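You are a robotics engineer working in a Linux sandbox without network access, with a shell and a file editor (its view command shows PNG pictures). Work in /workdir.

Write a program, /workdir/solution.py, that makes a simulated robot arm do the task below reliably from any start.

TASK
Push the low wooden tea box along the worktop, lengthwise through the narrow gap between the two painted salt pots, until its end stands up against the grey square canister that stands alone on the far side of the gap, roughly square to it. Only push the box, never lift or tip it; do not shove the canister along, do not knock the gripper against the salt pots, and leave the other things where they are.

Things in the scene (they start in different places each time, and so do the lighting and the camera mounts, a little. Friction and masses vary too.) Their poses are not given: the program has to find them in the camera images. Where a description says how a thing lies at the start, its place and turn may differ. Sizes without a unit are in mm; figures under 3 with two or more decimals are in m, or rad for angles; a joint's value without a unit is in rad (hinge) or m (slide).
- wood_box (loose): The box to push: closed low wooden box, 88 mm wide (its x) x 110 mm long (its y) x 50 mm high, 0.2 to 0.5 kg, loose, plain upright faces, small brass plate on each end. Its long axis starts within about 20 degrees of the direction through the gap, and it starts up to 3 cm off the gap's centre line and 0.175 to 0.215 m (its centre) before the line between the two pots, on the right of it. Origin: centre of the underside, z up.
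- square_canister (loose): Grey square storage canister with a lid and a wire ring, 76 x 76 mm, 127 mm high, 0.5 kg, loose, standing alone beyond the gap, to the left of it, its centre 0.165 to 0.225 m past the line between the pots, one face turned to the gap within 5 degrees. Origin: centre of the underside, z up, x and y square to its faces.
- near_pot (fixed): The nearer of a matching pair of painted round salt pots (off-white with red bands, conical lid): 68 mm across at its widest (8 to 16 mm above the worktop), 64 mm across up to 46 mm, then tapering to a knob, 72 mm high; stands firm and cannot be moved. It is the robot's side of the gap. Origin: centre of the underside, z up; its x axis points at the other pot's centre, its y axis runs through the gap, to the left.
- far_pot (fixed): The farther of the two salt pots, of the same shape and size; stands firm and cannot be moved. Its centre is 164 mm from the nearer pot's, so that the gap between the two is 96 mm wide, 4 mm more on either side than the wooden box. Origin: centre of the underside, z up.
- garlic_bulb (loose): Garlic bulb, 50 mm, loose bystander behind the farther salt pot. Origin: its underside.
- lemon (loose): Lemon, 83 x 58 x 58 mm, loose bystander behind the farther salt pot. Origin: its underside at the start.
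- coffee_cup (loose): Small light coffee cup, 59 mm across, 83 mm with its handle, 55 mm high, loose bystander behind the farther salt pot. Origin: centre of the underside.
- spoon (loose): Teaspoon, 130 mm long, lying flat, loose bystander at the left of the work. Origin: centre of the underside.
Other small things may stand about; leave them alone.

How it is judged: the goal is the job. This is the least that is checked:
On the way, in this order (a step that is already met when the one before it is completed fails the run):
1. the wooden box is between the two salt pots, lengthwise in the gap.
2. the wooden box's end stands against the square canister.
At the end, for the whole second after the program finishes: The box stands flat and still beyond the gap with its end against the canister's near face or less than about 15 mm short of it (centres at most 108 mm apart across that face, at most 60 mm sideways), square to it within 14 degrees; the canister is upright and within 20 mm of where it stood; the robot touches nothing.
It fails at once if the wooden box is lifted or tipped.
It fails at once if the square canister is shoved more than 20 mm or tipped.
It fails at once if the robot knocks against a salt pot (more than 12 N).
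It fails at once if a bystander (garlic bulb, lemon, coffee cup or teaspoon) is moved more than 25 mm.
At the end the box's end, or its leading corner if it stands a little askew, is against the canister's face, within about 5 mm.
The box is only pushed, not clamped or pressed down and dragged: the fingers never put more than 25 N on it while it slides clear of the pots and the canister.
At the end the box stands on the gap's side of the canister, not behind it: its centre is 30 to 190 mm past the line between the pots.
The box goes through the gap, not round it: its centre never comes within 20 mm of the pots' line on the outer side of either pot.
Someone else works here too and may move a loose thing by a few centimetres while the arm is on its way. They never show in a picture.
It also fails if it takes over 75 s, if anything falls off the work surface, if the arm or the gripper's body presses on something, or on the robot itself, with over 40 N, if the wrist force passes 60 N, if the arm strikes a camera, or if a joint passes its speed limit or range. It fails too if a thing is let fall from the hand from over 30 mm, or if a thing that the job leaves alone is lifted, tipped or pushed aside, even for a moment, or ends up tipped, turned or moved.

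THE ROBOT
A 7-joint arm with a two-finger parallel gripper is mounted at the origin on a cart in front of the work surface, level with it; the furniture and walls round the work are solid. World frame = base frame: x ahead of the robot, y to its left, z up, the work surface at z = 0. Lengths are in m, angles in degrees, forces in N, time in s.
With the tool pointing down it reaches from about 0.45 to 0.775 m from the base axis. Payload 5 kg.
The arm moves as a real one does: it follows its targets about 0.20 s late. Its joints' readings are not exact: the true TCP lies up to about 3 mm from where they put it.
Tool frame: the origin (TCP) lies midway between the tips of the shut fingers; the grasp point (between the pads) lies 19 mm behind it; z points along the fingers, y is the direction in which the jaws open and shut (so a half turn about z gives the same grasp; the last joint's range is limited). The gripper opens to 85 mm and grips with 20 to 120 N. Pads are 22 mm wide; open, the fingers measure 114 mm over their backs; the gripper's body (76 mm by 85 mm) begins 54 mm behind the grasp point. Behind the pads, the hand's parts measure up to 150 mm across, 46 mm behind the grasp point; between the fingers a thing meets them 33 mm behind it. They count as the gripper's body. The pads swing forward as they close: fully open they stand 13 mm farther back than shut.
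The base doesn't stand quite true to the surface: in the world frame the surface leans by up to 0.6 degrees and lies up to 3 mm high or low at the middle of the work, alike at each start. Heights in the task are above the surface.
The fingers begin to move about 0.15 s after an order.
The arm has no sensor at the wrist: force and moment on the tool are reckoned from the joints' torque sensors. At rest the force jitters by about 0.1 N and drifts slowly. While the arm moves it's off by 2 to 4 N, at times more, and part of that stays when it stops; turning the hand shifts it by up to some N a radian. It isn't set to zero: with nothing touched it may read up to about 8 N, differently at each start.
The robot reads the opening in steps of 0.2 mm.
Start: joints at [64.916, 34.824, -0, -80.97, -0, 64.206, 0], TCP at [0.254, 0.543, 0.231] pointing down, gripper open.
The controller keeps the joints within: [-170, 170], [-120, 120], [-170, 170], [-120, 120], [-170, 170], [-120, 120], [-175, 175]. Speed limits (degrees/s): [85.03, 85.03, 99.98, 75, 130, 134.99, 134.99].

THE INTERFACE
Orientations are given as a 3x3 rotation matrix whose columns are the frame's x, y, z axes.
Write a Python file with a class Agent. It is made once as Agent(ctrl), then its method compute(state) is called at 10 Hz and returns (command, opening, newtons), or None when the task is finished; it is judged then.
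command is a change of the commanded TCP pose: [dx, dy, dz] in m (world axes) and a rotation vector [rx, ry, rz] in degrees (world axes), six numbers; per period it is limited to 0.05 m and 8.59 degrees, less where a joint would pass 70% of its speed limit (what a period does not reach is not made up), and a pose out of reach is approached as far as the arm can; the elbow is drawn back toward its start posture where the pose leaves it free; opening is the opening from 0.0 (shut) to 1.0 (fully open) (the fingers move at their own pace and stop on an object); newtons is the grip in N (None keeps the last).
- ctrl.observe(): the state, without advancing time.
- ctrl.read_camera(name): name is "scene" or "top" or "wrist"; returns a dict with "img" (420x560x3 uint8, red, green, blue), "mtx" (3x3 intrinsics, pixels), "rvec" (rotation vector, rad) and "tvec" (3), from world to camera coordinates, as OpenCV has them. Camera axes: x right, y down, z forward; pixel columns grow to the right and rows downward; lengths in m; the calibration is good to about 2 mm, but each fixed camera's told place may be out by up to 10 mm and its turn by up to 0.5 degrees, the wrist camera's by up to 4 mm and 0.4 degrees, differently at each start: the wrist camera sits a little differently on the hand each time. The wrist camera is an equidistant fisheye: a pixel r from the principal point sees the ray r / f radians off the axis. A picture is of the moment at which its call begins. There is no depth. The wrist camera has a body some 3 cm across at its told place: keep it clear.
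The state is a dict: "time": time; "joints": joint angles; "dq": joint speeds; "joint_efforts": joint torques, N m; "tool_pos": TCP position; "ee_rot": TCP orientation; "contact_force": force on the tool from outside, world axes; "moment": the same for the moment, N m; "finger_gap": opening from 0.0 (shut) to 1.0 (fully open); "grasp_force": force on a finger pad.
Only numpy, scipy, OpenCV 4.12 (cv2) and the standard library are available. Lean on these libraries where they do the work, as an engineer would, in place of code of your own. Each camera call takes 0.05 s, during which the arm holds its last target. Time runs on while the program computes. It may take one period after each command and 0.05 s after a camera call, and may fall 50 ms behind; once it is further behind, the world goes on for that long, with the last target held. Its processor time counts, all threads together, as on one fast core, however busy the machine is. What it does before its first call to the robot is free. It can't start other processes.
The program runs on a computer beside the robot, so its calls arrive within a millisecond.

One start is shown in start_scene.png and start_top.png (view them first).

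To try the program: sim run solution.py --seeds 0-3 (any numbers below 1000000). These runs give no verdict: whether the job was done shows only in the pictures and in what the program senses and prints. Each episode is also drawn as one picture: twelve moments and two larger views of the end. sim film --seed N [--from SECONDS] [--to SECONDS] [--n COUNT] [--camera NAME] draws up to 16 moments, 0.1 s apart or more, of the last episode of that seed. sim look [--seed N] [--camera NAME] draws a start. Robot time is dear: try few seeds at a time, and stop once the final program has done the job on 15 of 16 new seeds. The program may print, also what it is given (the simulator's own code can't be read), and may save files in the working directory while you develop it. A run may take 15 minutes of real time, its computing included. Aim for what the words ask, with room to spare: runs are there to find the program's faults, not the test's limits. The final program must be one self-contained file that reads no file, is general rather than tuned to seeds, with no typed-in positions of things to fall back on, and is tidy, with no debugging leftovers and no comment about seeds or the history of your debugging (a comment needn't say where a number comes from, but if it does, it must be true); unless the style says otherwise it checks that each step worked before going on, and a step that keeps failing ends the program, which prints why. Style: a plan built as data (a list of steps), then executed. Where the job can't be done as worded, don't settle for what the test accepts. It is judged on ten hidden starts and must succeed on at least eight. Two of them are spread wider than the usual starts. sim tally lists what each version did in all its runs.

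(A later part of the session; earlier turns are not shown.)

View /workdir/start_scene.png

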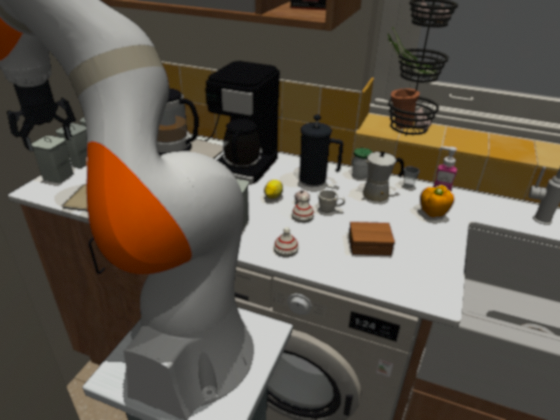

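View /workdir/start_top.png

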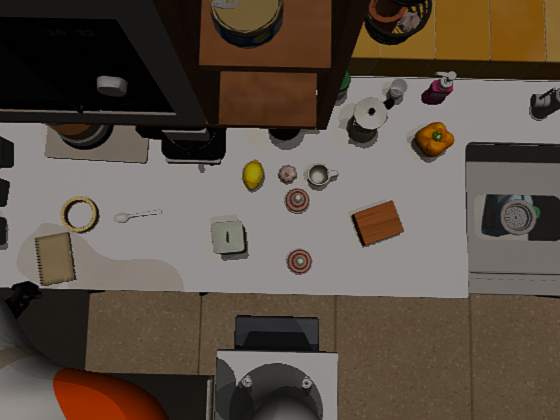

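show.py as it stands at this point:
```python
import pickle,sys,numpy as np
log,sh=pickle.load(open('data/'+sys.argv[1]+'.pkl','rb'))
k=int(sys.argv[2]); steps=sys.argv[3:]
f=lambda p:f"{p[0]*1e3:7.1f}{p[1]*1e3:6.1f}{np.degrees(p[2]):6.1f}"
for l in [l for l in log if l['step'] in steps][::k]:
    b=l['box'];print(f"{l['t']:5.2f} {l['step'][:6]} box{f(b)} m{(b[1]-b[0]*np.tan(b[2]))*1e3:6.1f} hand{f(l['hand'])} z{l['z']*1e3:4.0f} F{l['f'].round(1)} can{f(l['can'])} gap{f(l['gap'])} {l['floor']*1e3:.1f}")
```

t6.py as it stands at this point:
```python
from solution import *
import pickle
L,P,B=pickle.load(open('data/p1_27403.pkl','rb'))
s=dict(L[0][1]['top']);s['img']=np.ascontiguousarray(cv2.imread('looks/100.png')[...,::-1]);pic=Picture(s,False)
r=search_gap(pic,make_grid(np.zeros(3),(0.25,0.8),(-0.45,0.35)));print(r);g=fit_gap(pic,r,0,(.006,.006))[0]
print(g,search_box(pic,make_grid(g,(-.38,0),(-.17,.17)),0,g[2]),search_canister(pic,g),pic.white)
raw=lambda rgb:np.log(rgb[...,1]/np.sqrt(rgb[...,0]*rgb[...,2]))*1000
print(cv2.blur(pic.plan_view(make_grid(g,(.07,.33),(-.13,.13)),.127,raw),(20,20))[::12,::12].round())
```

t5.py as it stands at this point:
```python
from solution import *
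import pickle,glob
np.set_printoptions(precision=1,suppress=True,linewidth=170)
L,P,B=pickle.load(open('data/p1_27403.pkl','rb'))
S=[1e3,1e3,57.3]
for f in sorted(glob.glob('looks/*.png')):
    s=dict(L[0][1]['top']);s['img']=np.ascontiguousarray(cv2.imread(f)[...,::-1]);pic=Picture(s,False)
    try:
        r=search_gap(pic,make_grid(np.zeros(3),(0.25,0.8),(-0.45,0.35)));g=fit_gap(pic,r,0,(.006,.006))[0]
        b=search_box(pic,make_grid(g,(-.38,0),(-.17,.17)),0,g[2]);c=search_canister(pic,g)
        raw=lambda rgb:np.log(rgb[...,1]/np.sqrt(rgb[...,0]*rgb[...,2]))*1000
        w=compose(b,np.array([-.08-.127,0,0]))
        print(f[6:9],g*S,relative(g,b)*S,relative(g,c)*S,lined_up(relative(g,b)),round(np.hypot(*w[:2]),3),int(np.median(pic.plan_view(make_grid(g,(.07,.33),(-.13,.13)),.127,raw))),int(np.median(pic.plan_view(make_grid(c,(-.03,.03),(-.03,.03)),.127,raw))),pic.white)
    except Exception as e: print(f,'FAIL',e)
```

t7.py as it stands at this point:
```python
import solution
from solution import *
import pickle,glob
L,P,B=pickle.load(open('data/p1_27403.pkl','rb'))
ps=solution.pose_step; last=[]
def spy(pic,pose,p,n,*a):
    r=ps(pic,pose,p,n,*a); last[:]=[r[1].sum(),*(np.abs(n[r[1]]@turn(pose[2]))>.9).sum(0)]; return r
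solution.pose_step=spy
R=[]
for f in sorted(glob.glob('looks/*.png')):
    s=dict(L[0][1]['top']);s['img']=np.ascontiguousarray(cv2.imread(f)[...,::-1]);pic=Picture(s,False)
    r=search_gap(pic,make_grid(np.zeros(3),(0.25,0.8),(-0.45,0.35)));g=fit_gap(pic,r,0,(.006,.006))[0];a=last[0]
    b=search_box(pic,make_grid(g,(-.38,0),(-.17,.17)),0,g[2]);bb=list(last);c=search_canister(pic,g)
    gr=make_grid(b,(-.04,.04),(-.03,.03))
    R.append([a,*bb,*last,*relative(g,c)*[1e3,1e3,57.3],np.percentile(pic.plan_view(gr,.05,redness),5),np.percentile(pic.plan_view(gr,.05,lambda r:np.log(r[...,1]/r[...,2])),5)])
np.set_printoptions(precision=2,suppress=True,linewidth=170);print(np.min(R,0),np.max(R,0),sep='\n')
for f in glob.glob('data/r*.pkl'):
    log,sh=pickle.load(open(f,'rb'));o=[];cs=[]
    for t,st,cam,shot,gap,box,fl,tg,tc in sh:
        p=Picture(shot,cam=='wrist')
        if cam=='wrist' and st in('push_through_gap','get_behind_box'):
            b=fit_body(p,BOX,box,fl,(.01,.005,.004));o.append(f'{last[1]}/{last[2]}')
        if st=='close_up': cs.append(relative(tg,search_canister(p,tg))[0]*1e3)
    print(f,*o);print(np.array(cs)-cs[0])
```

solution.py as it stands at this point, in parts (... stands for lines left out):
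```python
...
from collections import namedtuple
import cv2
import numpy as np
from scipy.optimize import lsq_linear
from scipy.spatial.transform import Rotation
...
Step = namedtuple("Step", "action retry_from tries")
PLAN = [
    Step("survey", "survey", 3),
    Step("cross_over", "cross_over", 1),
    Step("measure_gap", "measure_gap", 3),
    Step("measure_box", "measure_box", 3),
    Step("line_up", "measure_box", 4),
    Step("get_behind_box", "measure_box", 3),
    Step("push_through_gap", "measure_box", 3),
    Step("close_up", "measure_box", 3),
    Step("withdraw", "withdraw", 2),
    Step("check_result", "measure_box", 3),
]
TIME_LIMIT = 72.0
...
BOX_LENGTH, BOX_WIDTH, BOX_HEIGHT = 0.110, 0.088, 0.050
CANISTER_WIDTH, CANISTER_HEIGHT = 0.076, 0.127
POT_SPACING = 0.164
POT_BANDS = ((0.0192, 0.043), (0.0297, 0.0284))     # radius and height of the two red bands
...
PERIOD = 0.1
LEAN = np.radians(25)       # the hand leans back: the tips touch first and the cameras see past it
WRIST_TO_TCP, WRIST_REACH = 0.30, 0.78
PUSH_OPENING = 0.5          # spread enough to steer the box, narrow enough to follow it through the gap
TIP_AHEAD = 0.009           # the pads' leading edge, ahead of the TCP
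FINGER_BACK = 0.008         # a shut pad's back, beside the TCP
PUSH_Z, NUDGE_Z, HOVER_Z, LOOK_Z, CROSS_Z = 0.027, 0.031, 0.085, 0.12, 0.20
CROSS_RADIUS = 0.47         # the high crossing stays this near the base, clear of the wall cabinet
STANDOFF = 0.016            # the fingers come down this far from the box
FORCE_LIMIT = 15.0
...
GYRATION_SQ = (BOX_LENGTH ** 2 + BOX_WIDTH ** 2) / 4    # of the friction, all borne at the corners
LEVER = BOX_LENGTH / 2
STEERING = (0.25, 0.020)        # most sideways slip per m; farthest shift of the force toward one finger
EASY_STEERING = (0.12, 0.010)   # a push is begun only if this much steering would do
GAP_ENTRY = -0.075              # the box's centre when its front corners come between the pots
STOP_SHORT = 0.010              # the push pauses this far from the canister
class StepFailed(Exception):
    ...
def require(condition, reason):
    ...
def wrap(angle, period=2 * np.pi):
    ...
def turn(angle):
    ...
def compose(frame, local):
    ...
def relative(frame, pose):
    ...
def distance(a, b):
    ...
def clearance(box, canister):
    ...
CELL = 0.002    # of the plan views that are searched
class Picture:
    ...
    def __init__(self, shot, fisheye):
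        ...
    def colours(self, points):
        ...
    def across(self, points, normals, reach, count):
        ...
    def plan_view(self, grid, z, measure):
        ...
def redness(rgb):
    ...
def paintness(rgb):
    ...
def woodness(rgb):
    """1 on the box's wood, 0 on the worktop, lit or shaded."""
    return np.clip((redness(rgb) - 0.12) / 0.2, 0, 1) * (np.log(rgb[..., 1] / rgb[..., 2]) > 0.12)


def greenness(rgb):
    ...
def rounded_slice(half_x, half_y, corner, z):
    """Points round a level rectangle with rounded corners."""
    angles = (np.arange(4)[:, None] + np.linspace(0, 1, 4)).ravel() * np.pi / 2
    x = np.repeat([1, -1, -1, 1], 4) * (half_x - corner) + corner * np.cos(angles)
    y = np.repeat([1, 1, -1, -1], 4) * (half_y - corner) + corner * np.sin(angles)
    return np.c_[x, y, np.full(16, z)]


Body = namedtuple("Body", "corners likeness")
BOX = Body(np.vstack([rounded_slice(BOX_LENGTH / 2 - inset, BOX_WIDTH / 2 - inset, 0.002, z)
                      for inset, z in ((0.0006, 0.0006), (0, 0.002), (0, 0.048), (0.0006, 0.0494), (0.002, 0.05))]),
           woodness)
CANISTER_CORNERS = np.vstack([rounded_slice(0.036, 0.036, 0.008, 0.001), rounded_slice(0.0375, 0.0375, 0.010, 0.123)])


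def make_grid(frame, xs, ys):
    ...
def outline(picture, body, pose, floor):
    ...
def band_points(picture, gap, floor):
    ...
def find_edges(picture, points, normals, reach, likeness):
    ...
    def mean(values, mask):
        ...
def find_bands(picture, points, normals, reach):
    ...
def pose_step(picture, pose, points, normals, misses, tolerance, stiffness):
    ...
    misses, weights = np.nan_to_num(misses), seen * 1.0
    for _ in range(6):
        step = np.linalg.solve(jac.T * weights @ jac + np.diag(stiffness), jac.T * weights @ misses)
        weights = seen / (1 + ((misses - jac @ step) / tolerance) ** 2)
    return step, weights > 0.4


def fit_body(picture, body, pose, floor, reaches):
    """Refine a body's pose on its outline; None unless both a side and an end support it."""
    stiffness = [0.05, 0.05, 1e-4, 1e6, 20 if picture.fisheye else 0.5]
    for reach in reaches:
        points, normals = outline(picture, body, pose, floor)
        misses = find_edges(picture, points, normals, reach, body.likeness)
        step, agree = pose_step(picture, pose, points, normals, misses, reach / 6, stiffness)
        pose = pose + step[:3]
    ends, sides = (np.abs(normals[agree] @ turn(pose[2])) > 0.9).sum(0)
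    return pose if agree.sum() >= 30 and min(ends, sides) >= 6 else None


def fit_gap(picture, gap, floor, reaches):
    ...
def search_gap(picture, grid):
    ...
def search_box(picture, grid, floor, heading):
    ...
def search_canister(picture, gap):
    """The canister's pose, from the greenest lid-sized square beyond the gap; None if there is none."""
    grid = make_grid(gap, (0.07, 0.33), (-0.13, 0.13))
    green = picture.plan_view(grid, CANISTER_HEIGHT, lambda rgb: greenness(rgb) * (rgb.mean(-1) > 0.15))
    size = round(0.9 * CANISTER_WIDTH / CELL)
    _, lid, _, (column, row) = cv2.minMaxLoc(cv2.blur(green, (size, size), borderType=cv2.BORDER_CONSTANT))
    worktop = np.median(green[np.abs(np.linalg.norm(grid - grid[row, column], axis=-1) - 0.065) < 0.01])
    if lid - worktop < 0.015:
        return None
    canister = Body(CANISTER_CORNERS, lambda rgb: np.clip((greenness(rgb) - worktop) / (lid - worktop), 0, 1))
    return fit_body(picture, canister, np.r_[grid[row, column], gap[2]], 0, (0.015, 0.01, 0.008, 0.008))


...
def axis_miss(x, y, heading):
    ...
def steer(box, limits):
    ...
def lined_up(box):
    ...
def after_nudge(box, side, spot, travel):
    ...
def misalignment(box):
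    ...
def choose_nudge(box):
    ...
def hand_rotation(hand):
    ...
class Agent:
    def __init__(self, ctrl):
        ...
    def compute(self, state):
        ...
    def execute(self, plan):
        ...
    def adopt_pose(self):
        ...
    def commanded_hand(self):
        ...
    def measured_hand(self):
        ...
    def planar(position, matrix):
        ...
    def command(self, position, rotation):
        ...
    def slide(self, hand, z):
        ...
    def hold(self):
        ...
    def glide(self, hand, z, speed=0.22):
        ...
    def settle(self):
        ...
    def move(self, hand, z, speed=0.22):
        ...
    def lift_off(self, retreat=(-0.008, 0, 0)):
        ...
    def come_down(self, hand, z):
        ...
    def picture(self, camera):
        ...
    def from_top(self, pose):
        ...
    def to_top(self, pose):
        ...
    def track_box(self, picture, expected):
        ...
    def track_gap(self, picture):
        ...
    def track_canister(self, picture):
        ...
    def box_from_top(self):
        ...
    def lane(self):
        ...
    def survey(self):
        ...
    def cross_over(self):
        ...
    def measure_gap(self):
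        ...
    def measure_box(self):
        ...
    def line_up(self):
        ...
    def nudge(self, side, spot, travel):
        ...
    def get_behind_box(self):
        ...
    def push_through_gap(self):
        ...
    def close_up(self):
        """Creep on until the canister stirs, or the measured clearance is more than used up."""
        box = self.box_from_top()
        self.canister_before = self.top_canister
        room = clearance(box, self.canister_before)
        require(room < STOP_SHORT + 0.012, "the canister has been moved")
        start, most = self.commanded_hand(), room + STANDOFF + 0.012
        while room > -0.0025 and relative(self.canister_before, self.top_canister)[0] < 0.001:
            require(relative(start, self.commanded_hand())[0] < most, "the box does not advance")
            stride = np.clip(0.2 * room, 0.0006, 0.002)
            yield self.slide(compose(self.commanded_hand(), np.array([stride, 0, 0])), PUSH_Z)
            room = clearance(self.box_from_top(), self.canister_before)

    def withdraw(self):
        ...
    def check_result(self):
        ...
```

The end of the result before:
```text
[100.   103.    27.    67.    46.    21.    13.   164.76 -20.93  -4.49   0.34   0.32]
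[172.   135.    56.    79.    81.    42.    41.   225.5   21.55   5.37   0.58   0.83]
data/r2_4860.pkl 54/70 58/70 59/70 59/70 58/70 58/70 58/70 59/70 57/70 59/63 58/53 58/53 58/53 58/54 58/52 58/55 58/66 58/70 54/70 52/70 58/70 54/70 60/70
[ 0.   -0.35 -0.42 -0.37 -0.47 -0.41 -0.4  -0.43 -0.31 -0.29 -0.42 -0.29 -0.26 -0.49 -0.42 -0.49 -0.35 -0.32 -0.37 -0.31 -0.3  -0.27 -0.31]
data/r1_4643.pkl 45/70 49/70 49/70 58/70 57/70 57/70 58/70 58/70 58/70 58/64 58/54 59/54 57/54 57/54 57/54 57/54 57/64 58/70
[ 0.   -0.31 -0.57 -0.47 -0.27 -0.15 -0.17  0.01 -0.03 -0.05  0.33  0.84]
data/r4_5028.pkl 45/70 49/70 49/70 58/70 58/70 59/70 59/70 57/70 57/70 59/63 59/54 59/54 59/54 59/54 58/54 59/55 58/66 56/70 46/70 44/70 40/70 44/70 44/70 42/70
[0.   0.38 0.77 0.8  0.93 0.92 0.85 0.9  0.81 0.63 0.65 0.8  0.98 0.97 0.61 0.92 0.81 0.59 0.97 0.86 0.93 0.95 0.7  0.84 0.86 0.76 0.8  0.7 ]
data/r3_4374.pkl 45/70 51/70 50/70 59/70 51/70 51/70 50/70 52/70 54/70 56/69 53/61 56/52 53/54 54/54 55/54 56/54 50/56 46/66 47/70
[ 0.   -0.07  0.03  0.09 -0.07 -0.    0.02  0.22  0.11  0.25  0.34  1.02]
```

```bash
cd /workdir; python3 - <<'E'
s=open('solution.py').read()
s=s.replace("self.top_canister)[0] < 0.001:","self.top_canister)[0] < 0.001 + max(room, 0):")
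s=s.replace("(redness(rgb) - 0.12) / 0.2","(redness(rgb) - 0.11) / 0.17")
open('solution.py','w').write(s)
E
rm data/r*; cat solution.py tail.py > dbg.py; for s in 114 137 151 139; do sim run dbg.py --seeds $s; done
```

```text
seed 114: ran (41.25 s)
  peaks (forces smoothed over 0.04 s; joint_speed as a share of its limit): {'wrist_N': 3.18, 'joint_speed': 0.65}
  printed:
      0.0 survey  
      0.1 cross_over  (-212.3,-24.1,-19.6d)
      4.0 measure_gap  (-212.3,-24.1,-19.6d)
      6.2 measure_box  (-212.3,-24.1,-19.6d)
      8.8 line_up  (-210.4,-24.2,-19.7d)
      8.8 nudge [-1.     0.036  0.048] (-210.4,-24.2,-19.7d)
      18.1 measure_box  (-210.0,28.4,-6.1d)
      20.2 get_behind_box  (-209.1,26.0,-6.0d)
      23.1 push_through_gap  (-209.0,26.1,-5.9d)
      36.2 close_up  (69.7,5.5,4.9d)
      38.2 withdraw  (81.3,5.8,5.0d)
      39.8 check_result  (81.3,5.8,5.0d)
    Done: the box is -0.6 mm from the canister, 17 mm sideways, -0.3 degrees askew; the canister gave 1.8 mm.
    saved r1_4687
seed 114 drawn, picture: /workdir/pics/film_9_114.png
1 run
seed 137: ran (39.45 s)
  peaks (forces smoothed over 0.04 s; joint_speed as a share of its limit): {'wrist_N': 4.4, 'joint_speed': 0.67}
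  printed:
      0.0 survey  
      0.1 cross_over  (-195.0,25.2,12.1d)
      4.0 measure_gap  (-195.0,25.2,12.1d)
      6.2 measure_box  (-195.0,25.2,12.1d)
      8.6 line_up  (-194.5,24.3,12.1d)
      8.6 nudge [1.    0.027 0.036] (-194.5,24.3,12.1d)
      16.4 measure_box  (-199.0,-18.0,3.1d)
      18.6 get_behind_box  (-196.6,-18.6,3.1d)
      21.4 push_through_gap  (-197.0,-17.8,3.0d)
      34.5 close_up  (89.6,-0.8,0.0d)
      36.5 withdraw  (99.6,-2.0,-0.1d)
      38.0 check_result  (99.6,-2.0,-0.1d)
    Done: the box is 1.5 mm from the canister, 9 mm sideways, 0.3 degrees askew; the canister gave 1.5 mm.
    saved r2_4723
seed 137 drawn, picture: /workdir/pics/film_10_137.png
1 run
seed 151: ran (39.6 s)
  peaks (forces smoothed over 0.04 s; joint_speed as a share of its limit): {'wrist_N': 3.05, 'joint_speed': 0.67}
  printed:
      0.0 survey  
      0.1 cross_over  (-197.2,3.3,18.0d)
      4.0 measure_gap  (-197.2,3.3,18.0d)
      6.0 measure_box  (-197.2,3.3,18.0d)
      8.6 line_up  (-195.1,2.6,18.2d)
      8.6 nudge [1.    0.036 0.036] (-195.1,2.6,18.2d)
      16.2 measure_box  (-196.5,-35.5,8.6d)
      18.4 get_behind_box  (-194.5,-34.4,8.6d)
      21.4 push_through_gap  (-194.3,-34.2,8.3d)
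      34.6 close_up  (85.1,6.4,5.0d)
      36.6 withdraw  (96.3,6.6,4.6d)
      38.1 check_result  (96.3,6.6,4.6d)
    Done: the box is -0.4 mm from the canister, 21 mm sideways, -1.5 degrees askew; the canister gave 1.9 mm.
    saved r3_4514
seed 151 drawn, picture: /workdir/pics/film_11_151.png
1 run
seed 139: ran (41.6 s)
  peaks (forces smoothed over 0.04 s; joint_speed as a share of its limit): {'wrist_N': 4.86, 'joint_speed': 0.68}
  printed:
      0.0 survey  
      0.1 cross_over  (-185.7,-23.0,-15.1d)
      3.6 measure_gap  (-185.7,-23.0,-15.1d)
      5.8 measure_box  (-185.7,-23.0,-15.1d)
      8.1 line_up  (-183.1,-23.8,-15.0d)
      8.1 nudge [-1.     0.036  0.04 ] (-183.1,-23.8,-15.0d)
      17.4 measure_box  (-186.7,23.3,-3.9d)
      19.6 get_behind_box  (-185.8,19.3,-3.7d)
      22.6 push_through_gap  (-185.8,20.3,-3.8d)
      36.8 close_up  (120.2,-4.3,-1.4d)
      38.5 withdraw  (131.1,-6.7,-1.6d)
      40.1 check_result  (131.1,-6.7,-1.6d)
    Done: the box is 1.3 mm from the canister, -23 mm sideways, -0.1 degrees askew; the canister gave 2.0 mm.
    saved r4_4753
seed 139 drawn, picture: /workdir/pics/film_12_139.png
1 run
```

```bash
cd /workdir; python3 show.py r1_4687 2 nudge; python3 show.py r2_4723 2 nudge | tail -22; python3 show.py r4_4753 1 close_up;python3 show.py r2_4723 1 close_up; sim film --seed 114 --from 10 --to 18 --n 12 --camera wrist
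```

```text
 8.80 nudge box -210.4 -24.2 -19.7 m -99.4 hand -292.3 -24.1   0.0 z 120 F[ 1.8 -0.6 -0.3] can  173.9  -2.7   5.4 gap  485.1-179.3 100.1 -8.9
 9.05 nudge box -210.4 -24.2 -19.7 m -99.4 hand -290.8 -25.3  -0.3 z 119 F[0.3 0.1 0.3] can  173.9  -2.7   5.4 gap  485.1-179.3 100.1 -8.9
 9.25 nudge box -210.4 -24.2 -19.7 m -99.4 hand -278.2 -35.8  -3.0 z 115 F[0.9 0.7 0.1] can  173.9  -2.7   5.4 gap  485.1-179.3 100.1 -8.9
 9.45 nudge box -210.4 -24.2 -19.7 m -99.4 hand -252.3 -57.2  -8.3 z 105 F[0.2 0.1 0.7] can  173.9  -2.7   5.4 gap  485.1-179.3 100.1 -8.9
 9.65 nudge box -210.4 -24.2 -19.7 m -99.4 hand -223.7 -80.6 -14.3 z  94 F[ 0.1 -0.3  1. ] can  173.9  -2.7   5.4 gap  485.1-179.3 100.1 -8.9
 9.85 nudge box -210.4 -24.2 -19.7 m -99.4 hand -205.4 -95.4 -18.3 z  87 F[ 0.1 -1.   0.9] can  173.9  -2.7   5.4 gap  485.1-179.3 100.1 -8.9
10.05 nudge box -210.4 -24.2 -19.7 m -99.4 hand -200.4 -99.5 -19.4 z  85 F[0.7 0.1 1.1] can  173.9  -2.7   5.4 gap  485.1-179.3 100.1 -8.9
10.25 nudge box -210.4 -24.2 -19.7 m -99.4 hand -199.5-100.2 -19.6 z  85 F[-0.5  0.1  0.9] can  173.9  -2.7   5.4 gap  485.1-179.3 100.1 -8.9
10.45 nudge box -210.4 -24.2 -19.7 m -99.4 hand -199.4-100.3 -19.7 z  85 F[-0.9  0.4  0.6] can  173.9  -2.7   5.4 gap  485.1-179.3 100.1 -8.9
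10.65 nudge box -210.4 -24.2 -19.7 m -99.4 hand -199.4-100.3 -19.7 z  85 F[-1.1  0.7  0.5] can  173.9  -2.7   5.4 gap  485.1-179.3 100.1 -8.9
10.85 nudge box -210.4 -24.2 -19.7 m -99.4 hand -199.4-100.3 -19.7 z  85 F[-0.8  0.8  0.7] can  173.9  -2.7   5.4 gap  485.1-179.3 100.1 -8.9
11.10 nudge box -210.1 -22.4 -19.7 m -97.6 hand -199.4-100.3 -19.7 z  85 F[-1.1  0.5  0.8] can  173.9  -2.7   5.4 gap  485.1-179.3 100.1 -8.9
11.40 nudge box -210.1 -22.4 -19.7 m -97.7 hand -199.4-100.3 -19.7 z  81 F[ 0.7 -0.7  1.7] can  173.9  -2.7   5.4 gap  485.1-179.3 100.1 -8.9
11.70 nudge box -210.3 -22.3 -19.6 m -97.2 hand -199.4-100.3 -19.7 z  70 F[-0.7 -0.4  2.9] can  173.9  -2.7   5.4 gap  485.1-179.3 100.1 -8.9
12.00 nudge box -210.4 -22.1 -19.7 m -97.5 hand -199.4-100.3 -19.7 z  54 F[-0.1 -0.   1.2] can  173.9  -2.7   5.4 gap  485.1-179.3 100.1 -8.9
12.30 nudge box -210.4 -22.0 -19.6 m -96.9 hand -199.4-100.3 -19.7 z  39 F[ 0.9 -0.5  1.9] can  173.9  -2.7   5.4 gap  485.1-179.3 100.1 -8.9
12.55 nudge box -210.4 -22.0 -19.6 m -96.9 hand -199.4-100.3 -19.7 z  33 F[-0.2  0.9  0.3] can  173.9  -2.7   5.4 gap  485.1-179.3 100.1 -8.9
12.75 nudge box -210.4 -22.0 -19.6 m -96.9 hand -199.4-100.3 -19.7 z  31 F[0.2 1.1 1.4] can  173.9  -2.7   5.4 gap  485.1-179.3 100.1 -8.9
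12.95 nudge box -210.4 -22.0 -19.6 m -96.9 hand -199.4-100.3 -19.7 z  31 F[0.6 0.8 1.6] can  173.9  -2.7   5.4 gap  485.1-179.3 100.1 -8.9
13.15 nudge box -210.4 -22.0 -19.6 m -96.9 hand -199.4-100.3 -19.7 z  31 F[0.7 0.4 1.9] can  173.9  -2.7   5.4 gap  485.1-179.3 100.1 -8.9
13.35 nudge box -210.4 -22.0 -19.6 m -96.9 hand -199.4-100.3 -19.7 z  31 F[0.8 0.7 1.6] can  173.9  -2.7   5.4 gap  485.1-179.3 100.1 -8.9
13.65 nudge box -210.6 -21.9 -19.6 m -96.7 hand -199.3-100.2 -19.7 z  31 F[1.1 0.3 1.9] can  173.9  -2.7   5.4 gap  485.1-179.3 100.1 -8.9
13.95 nudge box -210.5 -21.9 -19.6 m -96.8 hand -197.6 -94.4 -19.6 z  31 F[ 1.1 -1.7  0.4] can  173.9  -2.7   5.4 gap  485.1-179.3 100.1 -8.9
14.25 nudge box -210.1 -19.2 -19.0 m -91.5 hand -195.1 -87.0 -19.6 z  31 F[-0.  -2.3  0. ] can  173.9  -2.7   5.4 gap  485.1-179.3 100.1 -8.9
14.55 nudge box -209.4 -11.9 -16.9 m -75.5 hand -192.6 -79.4 -19.5 z  31 F[-0.  -1.4 -0.2] can  173.9  -2.7   5.4 gap  485.1-179.3 100.1 -8.9
14.85 nudge box -208.9  -4.7 -15.0 m -60.5 hand -190.1 -71.8 -18.6 z  31 F[ 1.3 -1.9  0.2] can  173.9  -2.7   5.4 gap  485.1-179.3 100.1 -8.9
15.15 nudge box -208.7   2.4 -13.1 m -46.1 hand -187.8 -64.1 -17.2 z  31 F[-0.2 -1.6  0.1] can  173.9  -2.7   5.4 gap  485.1-179.3 100.1 -8.9
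15.45 nudge box -208.8   9.4 -11.2 m -32.0 hand -185.8 -56.4 -15.5 z  31 F[-0.1 -2.4 -0.5] can  173.9  -2.7   5.4 gap  485.1-179.3 100.1 -8.9
15.75 nudge box -209.0  16.4  -9.3 m -17.9 hand -183.9 -48.6 -13.8 z  31 F[ 0.2 -1.1 -0.7] can  173.9  -2.7   5.4 gap  485.1-179.3 100.1 -8.9
16.05 nudge box -209.5  23.3  -7.5 m  -4.1 hand -182.3 -40.8 -11.9 z  31 F[ 0.3 -2.1  0.4] can  173.9  -2.7   5.4 gap  485.1-179.3 100.1 -8.9
16.30 nudge box -209.5  23.3  -7.5 m  -4.1 hand -181.5 -35.8 -10.8 z  31 F[ 1.1 -0.5  0.5] can  173.9  -2.7   5.4 gap  485.1-179.3 100.1 -8.9
16.50 nudge box -209.5  23.3  -7.5 m  -4.1 hand -181.3 -35.1 -10.6 z  31 F[ 1.4 -1.  -0.4] can  173.9  -2.7   5.4 gap  485.1-179.3 100.1 -8.9
16.75 nudge box -210.0  28.4  -6.1 m   6.1 hand -181.3 -35.0 -10.6 z  31 F[ 1.5 -0.1 -0.4] can  173.9  -2.7   5.4 gap  485.1-179.3 100.1 -8.9
16.95 nudge box -210.0  28.4  -6.1 m   6.1 hand -182.0 -38.0 -10.6 z  31 F[ 0.9  1.2 -0.3] can  173.9  -2.7   5.4 gap  485.1-179.3 100.1 -8.9
17.15 nudge box -210.0  28.4  -6.1 m   6.1 hand -183.0 -44.1 -10.6 z  31 F[0.6 0.8 1.3] can  173.9  -2.7   5.4 gap  485.1-179.3 100.1 -8.9
17.35 nudge box -210.0  28.4  -6.1 m   6.1 hand -183.3 -46.2 -10.6 z  38 F[ 0.9 -0.2 -1. ] can  173.9  -2.7   5.4 gap  485.1-179.3 100.1 -8.9
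17.55 nudge box -210.0  28.4  -6.1 m   6.1 hand -183.6 -46.6 -10.6 z  59 F[ 0.6 -0.4 -0. ] can  173.9  -2.7   5.4 gap  485.1-179.3 100.1 -8.9
17.75 nudge box -210.0  28.4  -6.1 m   6.1 hand -183.7 -46.8 -10.6 z  78 F[1.4 0.4 0.2] can  173.9  -2.7   5.4 gap  485.1-179.3 100.1 -8.9
17.95 nudge box -210.0  28.4  -6.1 m   6.1 hand -183.5 -46.7 -10.6 z  84 F[0.1 1.6 0.1] can  173.9  -2.7   5.4 gap  485.1-179.3 100.1 -8.9
10.65 nudge box -196.2  25.6  11.8 m  66.6 hand -182.4  96.4  12.1 z  85 F[-0.5 -0.3  1. ] can  193.3 -11.7   0.1 gap  488.2-155.3  98.1 -5.3
10.95 nudge box -196.1  25.5  12.0 m  67.3 hand -182.4  96.4  12.1 z  84 F[0.1 1.2 2.2] can  193.3 -11.7   0.1 gap  488.2-155.3  98.1 -5.3
11.25 nudge box -196.3  25.4  11.9 m  66.9 hand -182.4  96.4  12.1 z  76 F[-0.6  0.6  3.6] can  193.3 -11.7   0.1 gap  488.2-155.3  98.1 -5.3
11.55 nudge box -196.3  25.4  11.9 m  66.9 hand -182.4  96.4  12.1 z  62 F[-0.7  2.3  2.5] can  193.3 -11.7   0.1 gap  488.2-155.3  98.1 -5.3
11.85 nudge box -196.5  25.4  12.0 m  67.2 hand -182.4  96.4  12.1 z  46 F[0.9 2.  2.4] can  193.3 -11.7   0.1 gap  488.2-155.3  98.1 -5.3
12.15 nudge box -196.5  25.3  12.0 m  67.0 hand -182.4  96.4  12.1 z  35 F[-0.5  0.5  3.3] can  193.3 -11.7   0.1 gap  488.2-155.3  98.1 -5.3
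12.35 nudge box -196.5  25.3  12.0 m  67.0 hand -182.4  96.4  12.1 z  32 F[-0.6  1.1  3. ] can  193.3 -11.7   0.1 gap  488.2-155.3  98.1 -5.3
12.65 nudge box -196.4  25.2  12.0 m  66.8 hand -182.4  96.3  12.1 z  31 F[-0.2  2.1  2.6] can  193.3 -11.7   0.1 gap  488.2-155.3  98.1 -5.3
12.95 nudge box -196.3  24.9  11.7 m  65.7 hand -181.5  90.3  12.0 z  31 F[-0.4  2.5  2.2] can  193.3 -11.7   0.1 gap  488.2-155.3  98.1 -5.3
13.25 nudge box -196.3  17.4  10.4 m  53.2 hand -180.2  82.6  12.0 z  31 F[0.5 2.9 2.1] can  193.3 -11.7   0.1 gap  488.2-155.3  98.1 -5.3
13.55 nudge box -196.5   9.8   8.7 m  40.0 hand -178.9  74.7  11.5 z  31 F[-0.1  3.5  3.5] can  193.3 -11.7   0.1 gap  488.2-155.3  98.1 -5.3
13.85 nudge box -196.9   2.3   7.2 m  27.2 hand -177.7  66.8  10.4 z  31 F[0.4 2.9 3.5] can  193.3 -11.7   0.1 gap  488.2-155.3  98.1 -5.3
14.15 nudge box -197.5  -5.2   5.7 m  14.5 hand -176.7  58.9   9.1 z  31 F[-0.1  4.9  3.1] can  193.3 -11.7   0.1 gap  488.2-155.3  98.1 -5.3
14.45 nudge box -198.2 -12.7   4.2 m   2.0 hand -175.9  50.9   7.7 z  31 F[-0.5  3.5  4.5] can  193.3 -11.7   0.1 gap  488.2-155.3  98.1 -5.3
14.70 nudge box -198.2 -12.7   4.2 m   2.0 hand -175.4  45.8   6.8 z  31 F[-0.2  2.9  3.1] can  193.3 -11.7   0.1 gap  488.2-155.3  98.1 -5.3
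14.90 nudge box -199.0 -18.0   3.1 m  -7.1 hand -175.4  45.2   6.7 z  31 F[-0.6  3.   3.3] can  193.3 -11.7   0.1 gap  488.2-155.3  98.1 -5.3
15.15 nudge box -199.0 -18.0   3.1 m  -7.1 hand -175.4  45.8   6.7 z  31 F[0.3 0.4 2.4] can  193.3 -11.7   0.1 gap  488.2-155.3  98.1 -5.3
15.35 nudge box -199.0 -18.0   3.1 m  -7.1 hand -176.1  51.4   6.7 z  31 F[0.7 0.6 2.2] can  193.3 -11.7   0.1 gap  488.2-155.3  98.1 -5.3
15.55 nudge box -199.0 -18.0   3.1 m  -7.1 hand -176.6  55.8   6.6 z  33 F[-0.8  1.1 -0.3] can  193.3 -11.7   0.1 gap  488.2-155.3  98.1 -5.3
15.75 nudge box -199.0 -18.0   3.1 m  -7.1 hand -176.7  56.6   6.7 z  48 F[-1.1  1.6 -0. ] can  193.3 -11.7   0.1 gap  488.2-155.3  98.1 -5.3
15.95 nudge box -199.0 -18.0   3.1 m  -7.1 hand -176.9  56.6   6.7 z  70 F[-0.8  1.2  1.9] can  193.3 -11.7   0.1 gap  488.2-155.3  98.1 -5.3
16.15 nudge box -199.0 -18.0   3.1 m  -7.1 hand -176.8  56.7   6.7 z  82 F[-0.9  1.   0.3] can  193.3 -11.7   0.1 gap  488.2-155.3  98.1 -5.3
36.80 close_ box  118.3  -6.0  -1.5 m  -2.9 hand   57.9  -4.3  -1.3 z  27 F[-4.2 -0.1  1.3] can  224.7  13.4  -1.5 gap  470.5 -98.2  85.1 -6.3
37.00 close_ box  118.5  -6.1  -1.5 m  -3.0 hand   58.1  -4.3  -1.3 z  27 F[-4.  -0.5  1.8] can  223.9  13.7  -1.8 gap  470.5 -98.2  85.1 -6.3
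37.15 close_ box  119.7  -6.1  -1.5 m  -3.1 hand   59.3  -4.3  -1.3 z  27 F[-3.4  0.2  1.2] can  224.2  13.4  -1.7 gap  470.5 -98.2  85.1 -6.3
37.30 close_ box  121.2  -6.2  -1.5 m  -2.9 hand   61.1  -4.3  -1.3 z  27 F[-2.1 -1.   1.6] can  224.2  13.6  -1.5 gap  470.5 -98.2  85.1 -6.3
37.45 close_ box  122.9  -6.2  -1.5 m  -3.0 hand   63.1  -4.4  -1.3 z  27 F[-3.  -0.7  0.4] can  223.8  13.8  -1.8 gap  470.5 -98.2  85.1 -6.3
37.60 close_ box  124.9  -6.4  -1.5 m  -3.2 hand   65.0  -4.4  -1.3 z  27 F[-3.5  0.3  1.7] can  224.0  13.6  -1.1 gap  470.5 -98.2  85.1 -6.3
37.75 close_ box  126.8  -6.4  -1.6 m  -3.0 hand   66.8  -4.5  -1.3 z  27 F[-3.6  0.2  0.4] can  224.2  13.5  -1.4 gap  470.5 -98.2  85.1 -6.3
37.90 close_ box  128.2  -6.5  -1.5 m  -3.2 hand   68.2  -4.5  -1.3 z  27 F[-3.4  0.3  1.2] can  224.3  13.6  -1.2 gap  470.5 -98.2  85.1 -6.3
38.05 close_ box  129.2  -6.6  -1.6 m  -2.9 hand   69.3  -4.5  -1.3 z  27 F[-3.9  0.3  1.5] can  224.6  13.5  -1.7 gap  470.5 -98.2  85.1 -6.3
38.20 close_ box  129.9  -6.6  -1.6 m  -2.9 hand   70.0  -4.6  -1.3 z  27 F[-5.5  0.8  2.1] can  224.9  13.4  -1.0 gap  470.5 -98.2  85.1 -6.3
38.35 close_ box  130.5  -6.7  -1.5 m  -3.1 hand   70.6  -4.6  -1.3 z  27 F[-5.7  0.1  1.9] can  225.5  13.7  -1.0 gap  470.5 -98.2  85.1 -6.3
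34.45 close_ box   86.0  -1.8   0.3 m  -2.2 hand   20.4  -1.9   0.2 z  27 F[-3.1  0.7  3.9] can  193.1 -12.0   0.1 gap  486.0-155.7  97.8 -5.7
34.65 close_ box   86.1  -1.8   0.3 m  -2.2 hand   20.7  -1.9   0.2 z  27 F[-3.6  0.6  4.1] can  193.2 -11.6   0.3 gap  486.0-155.7  97.8 -5.7
34.80 close_ box   87.5  -1.9   0.2 m  -2.1 hand   22.0  -1.9   0.2 z  27 F[-2.8 -0.2  4.1] can  193.1 -11.8   0.4 gap  486.0-155.7  97.8 -5.7
34.95 close_ box   89.3  -1.8   0.2 m  -2.2 hand   23.8  -1.9   0.2 z  27 F[-3.3  0.7  3.8] can  193.2 -11.5   0.1 gap  486.0-155.7  97.8 -5.7
35.10 close_ box   91.3  -1.9   0.2 m  -2.2 hand   25.7  -1.9   0.2 z  27 F[-3.7 -0.2  4.8] can  193.3 -11.9  -0.3 gap  486.0-155.7  97.8 -5.7
35.25 close_ box   93.3  -1.9   0.2 m  -2.2 hand   27.7  -1.9   0.2 z  27 F[-3.8  0.3  4.4] can  193.2 -11.8  -0.1 gap  486.0-155.7  97.8 -5.7
35.40 close_ box   95.0  -1.9   0.1 m  -2.1 hand   29.5  -1.9   0.2 z  27 F[-3.1  1.3  4.5] can  194.5 -12.1  -0.5 gap  486.0-155.7  97.8 -5.7
35.55 close_ box   96.4  -2.0  -0.0 m  -2.0 hand   31.1  -1.9   0.2 z  27 F[-2.   1.5  4.3] can  194.6 -12.0   0.1 gap  486.0-155.7  97.8 -5.7
35.70 close_ box   97.4  -2.0  -0.0 m  -2.0 hand   32.2  -1.9   0.2 z  27 F[-2.6  1.2  3.6] can  194.7 -12.1  -0.3 gap  486.0-155.7  97.8 -5.7
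35.85 close_ box   98.0  -2.0  -0.0 m  -2.0 hand   33.1  -1.9   0.2 z  27 F[-2.5  1.5  3.3] can  194.5 -12.0  -0.6 gap  486.0-155.7  97.8 -5.7
36.00 close_ box   98.5  -2.0  -0.0 m  -1.9 hand   33.8  -1.9   0.2 z  27 F[-2.7  1.5  3.6] can  194.6 -12.0   0.1 gap  486.0-155.7  97.8 -5.7
36.15 close_ box   98.8  -2.0  -0.1 m  -1.9 hand   34.4  -1.9   0.2 z  27 F[-2.3  1.   3.6] can  194.4 -11.9  -0.6 gap  486.0-155.7  97.8 -5.7
36.30 close_ box   99.2  -2.0  -0.0 m  -2.0 hand   35.0  -1.9   0.2 z  27 F[-2.5  1.4  3.5] can  194.7 -11.8  -0.4 gap  486.0-155.7  97.8 -5.7
picture: /workdir/pics/part_0_114.png
```

View /workdir/pics/part_0_114.png

```bash
cd /workdir; cp solution.py old.py; python3 - <<'E'
s=open('solution.py').read()
def rep(a,b):
    global s
    assert s.count(a)==1,a
    s=s.replace(a,b)
rep('def fit_body(picture, body, pose, floor, reaches):','def fit_body(picture, body, pose, floor, reaches, use_rear=True):')
rep('''reach, body.likeness)
''','''reach, body.likeness)
        if not use_rear:
            misses[normals @ turn(pose[2])[:, 0] < -0.5] = np.nan
''')
rep('''    return fit_body(picture, canister, np.r_[grid[row, column], gap[2]], 0, (0.015, 0.01, 0.008, 0.008))''','''    # The face toward the gap is left out, so that the fit does not shift when the box comes to hide it.
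    return fit_body(picture, canister, np.r_[grid[row, column], gap[2]], 0, (0.015, 0.01, 0.008, 0.008), use_rear=False)''')
open('solution.py','w').write(s)
E
cat > t8.py <<'E'
import old
from solution import *
import pickle,glob
np.set_printoptions(precision=1,suppress=True,linewidth=170)
L,P,B=pickle.load(open('data/p1_27403.pkl','rb'))
R=[]
for f in sorted(glob.glob('looks/*.png')):
    s=dict(L[0][1]['top']);s['img']=np.ascontiguousarray(cv2.imread(f)[...,::-1]);pic=Picture(s,False)
    g=search_gap(pic,make_grid(np.zeros(3),(0.25,0.8),(-0.45,0.35)))
    R.append(relative(old.search_canister(pic,g),search_canister(pic,g))*[1e3,1e3,57])
R=np.array(R);print(R.mean(0),R.std(0),R.min(0),R.max(0))
for f in sorted(glob.glob('data/r*.pkl')):
    log,sh=pickle.load(open(f,'rb'));cs=[];rm=[]
    for t,st,cam,shot,gap,box,fl,tg,tc in sh:
        p=Picture(shot,cam=='wrist')
        if st in('close_up','check_result'):
            c=search_canister(p,tg);cs.append(c);rm.append(clearance(fit_body(p,BOX,compose(tg,relative(gap,box)),0,(.015,.01,.008,.008)),cs[0])*1e3)
    print(f,np.array([relative(cs[0],c)[0]*1e3 for c in cs]),np.array(rm),sep='\n')
E
python3 t8.py
```

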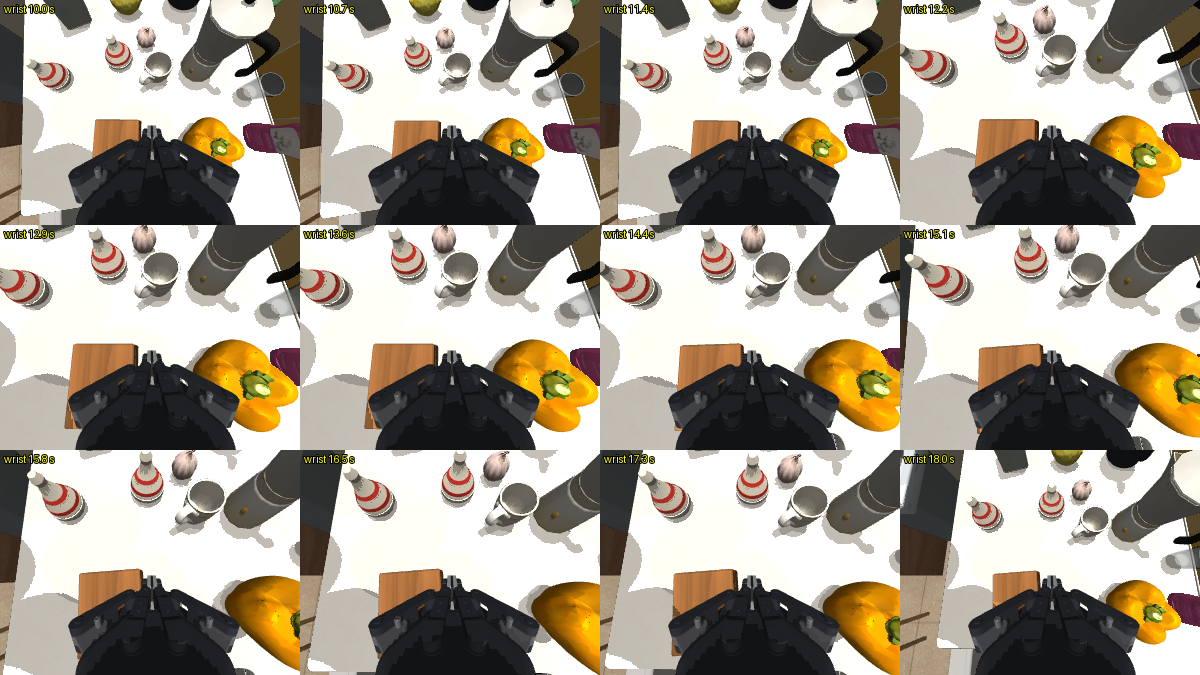

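```text
[ 1.  -0.4  0.1] [1.3 1.  0.5] [-1.1 -4.5 -0.8] [4.5 0.6 1.4]
data/r1_4687.pkl
[ 0.   0.1  0.   0.1  0.   0.2 -0.1  0.1  0.   0.2 -0.   0.2  0.6  1.   1.7]
[13.2 13.1 11.8  9.9  8.2  6.5  4.7  3.2  2.   1.   0.4 -0.1 -0.6 -1.3 -2.1]
data/r2_4723.pkl
[ 0.   0.1 -0.   0.2 -0.1  0.1  0.2  0.2  0.2  0.1  0.1 -0.2 -0.1 -0.   0.2]
[15.5 15.4 14.2 12.3 10.3  8.3  6.6  5.3  4.3  3.7  3.3  2.9  2.5  2.1  1.8]
data/r3_4514.pkl
[ 0.   0.   0.  -0.1 -0.3 -0.2 -0.1 -0.3 -0.  -0.2  0.  -0.2  0.1  0.8  1.4]
[12.7 12.6 11.3  9.4  7.5  5.6  4.1  2.9  2.1  1.6  1.1  0.6  0.  -0.5 -1.2]
data/r4_4753.pkl
[ 0.  -0.1 -0.1 -0.   0.   0.  -0.1 -0.2  0.   0.2  0.3  1.3  1.6]
[12.1 11.9 10.8  9.3  7.6  5.6  3.7  2.3  1.2  0.6 -0.  -0.6 -1.2]
```

```bash
cd /workdir; python3 - <<'E'
s=open('solution.py').read()
def rep(a,b):
    global s
    assert s.count(a)==1,a
    s=s.replace(a,b)
rep('20 if picture.fisheye else 0.5]','body.size_stiffness]')
rep('"corners likeness")','"corners likeness size_stiffness")')
rep('           woodness)','           woodness, 2.0)')
rep('(lid - worktop), 0, 1))','(lid - worktop), 0, 1), 1e6)')
open('solution.py','w').write(s)
E
python3 t8.py
```

```text
Traceback (most recent call last):
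  File "/workdir/t8.py", line 10, in <module>
    R.append(relative(old.search_canister(pic,g),search_canister(pic,g))*[1e3,1e3,57])
             ~~~~~~~~^^^^^^^^^^^^^^^^^^^^^^^^^^^^^^^^^^^^^^^^^^^^^^^^^^^
  File "/workdir/solution.py", line 89, in relative
    return np.r_[turn(-frame[2]) @ (pose[:2] - frame[:2]), wrap(pose[2] - frame[2])]
                                    ~~~~^^^^
TypeError: 'NoneType' object is not subscriptable
```

```bash
cd /workdir; cat > t9.py <<'E'
import old
from old import *
import pickle,glob,warnings
warnings.simplefilter('ignore')
np.set_printoptions(precision=1,suppress=True,linewidth=170)
L,P,B=pickle.load(open('data/p1_27403.pkl','rb'))
ps=old.pose_step; last=[]
def spy(pic,pose,p,n,m,*a):
    r=ps(pic,pose,p,n,m,*a); l=n@turn(pose[2]); last[:]=[np.nanmedian(m[l@d>.9])*1e3 for d in([1,0],[-1,0],[0,1],[0,-1])]+[r[0][4]*1e3]; return r
old.pose_step=spy
R=[];Q=[];out=[]
for f in sorted(glob.glob('looks/*.png')):
    s=dict(L[0][1]['top']);s['img']=np.ascontiguousarray(cv2.imread(f)[...,::-1]);pic=Picture(s,False)
    g=search_gap(pic,make_grid(np.zeros(3),(0.25,0.8),(-0.45,0.35)));c=search_canister(pic,g);R.append(list(last))
    search_box(pic,make_grid(g,(-.38,0),(-.17,.17)),0,g[2]);Q.append(list(last))
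    rgb=pic.colours(np.dstack([make_grid(c,(-.066,.066),(-.066,.066)),np.full((66,66),.123)]))
    out.append(np.vstack([rgb[...,::-1]*200,np.repeat(80+greenness(rgb)[...,None]*2500,3,2)]))
for X in R,Q: print(np.nanmean(X,0),np.nanstd(X,0),np.nanmin(X,0),np.nanmax(X,0))
o=np.argsort(np.array(R)[:,4])[[0,1,2,3,4,5,30,59]];print(np.array(R)[o])
cv2.imwrite('m.png',cv2.resize(np.clip(np.hstack([out[i] for i in o]),0,255).astype('u1'),None,fx=3.5,fy=3.5))
E
python3 t9.py
```

View /workdir/m.png

```text
[ 0.2  0.2 -1.  -0.5 -0.2] [0.7 0.8 1.5 0.8 0.6] [-1.2 -1.2 -6.2 -2.8 -1.7] [1.7 1.7 2.3 1.3 1.1]
[-1.5 -1.3 -0.8 -0.8 -1. ] [1.1 0.8 0.8 0.8 0.7] [-6.2 -2.8 -3.2 -3.2 -2.8] [0.8 0.8 0.8 0.8 0.6]
[[-0.7 -1.2 -3.5 -2.8 -1.7]
 [-1.2 -1.2 -2.  -1.7 -1.5]
 [-1.2 -0.3 -2.8 -2.3 -1.5]
 [-0.3  0.3 -2.5 -2.8 -1.2]
 [-1.  -1.2 -1.2 -1.2 -1.1]
 [-1.2 -1.2 -0.7 -1.  -1. ]
 [ 0.3  0.3 -0.7 -0.7 -0.1]
 [ 1.7  1.7  0.3  0.8  1.1]]
```

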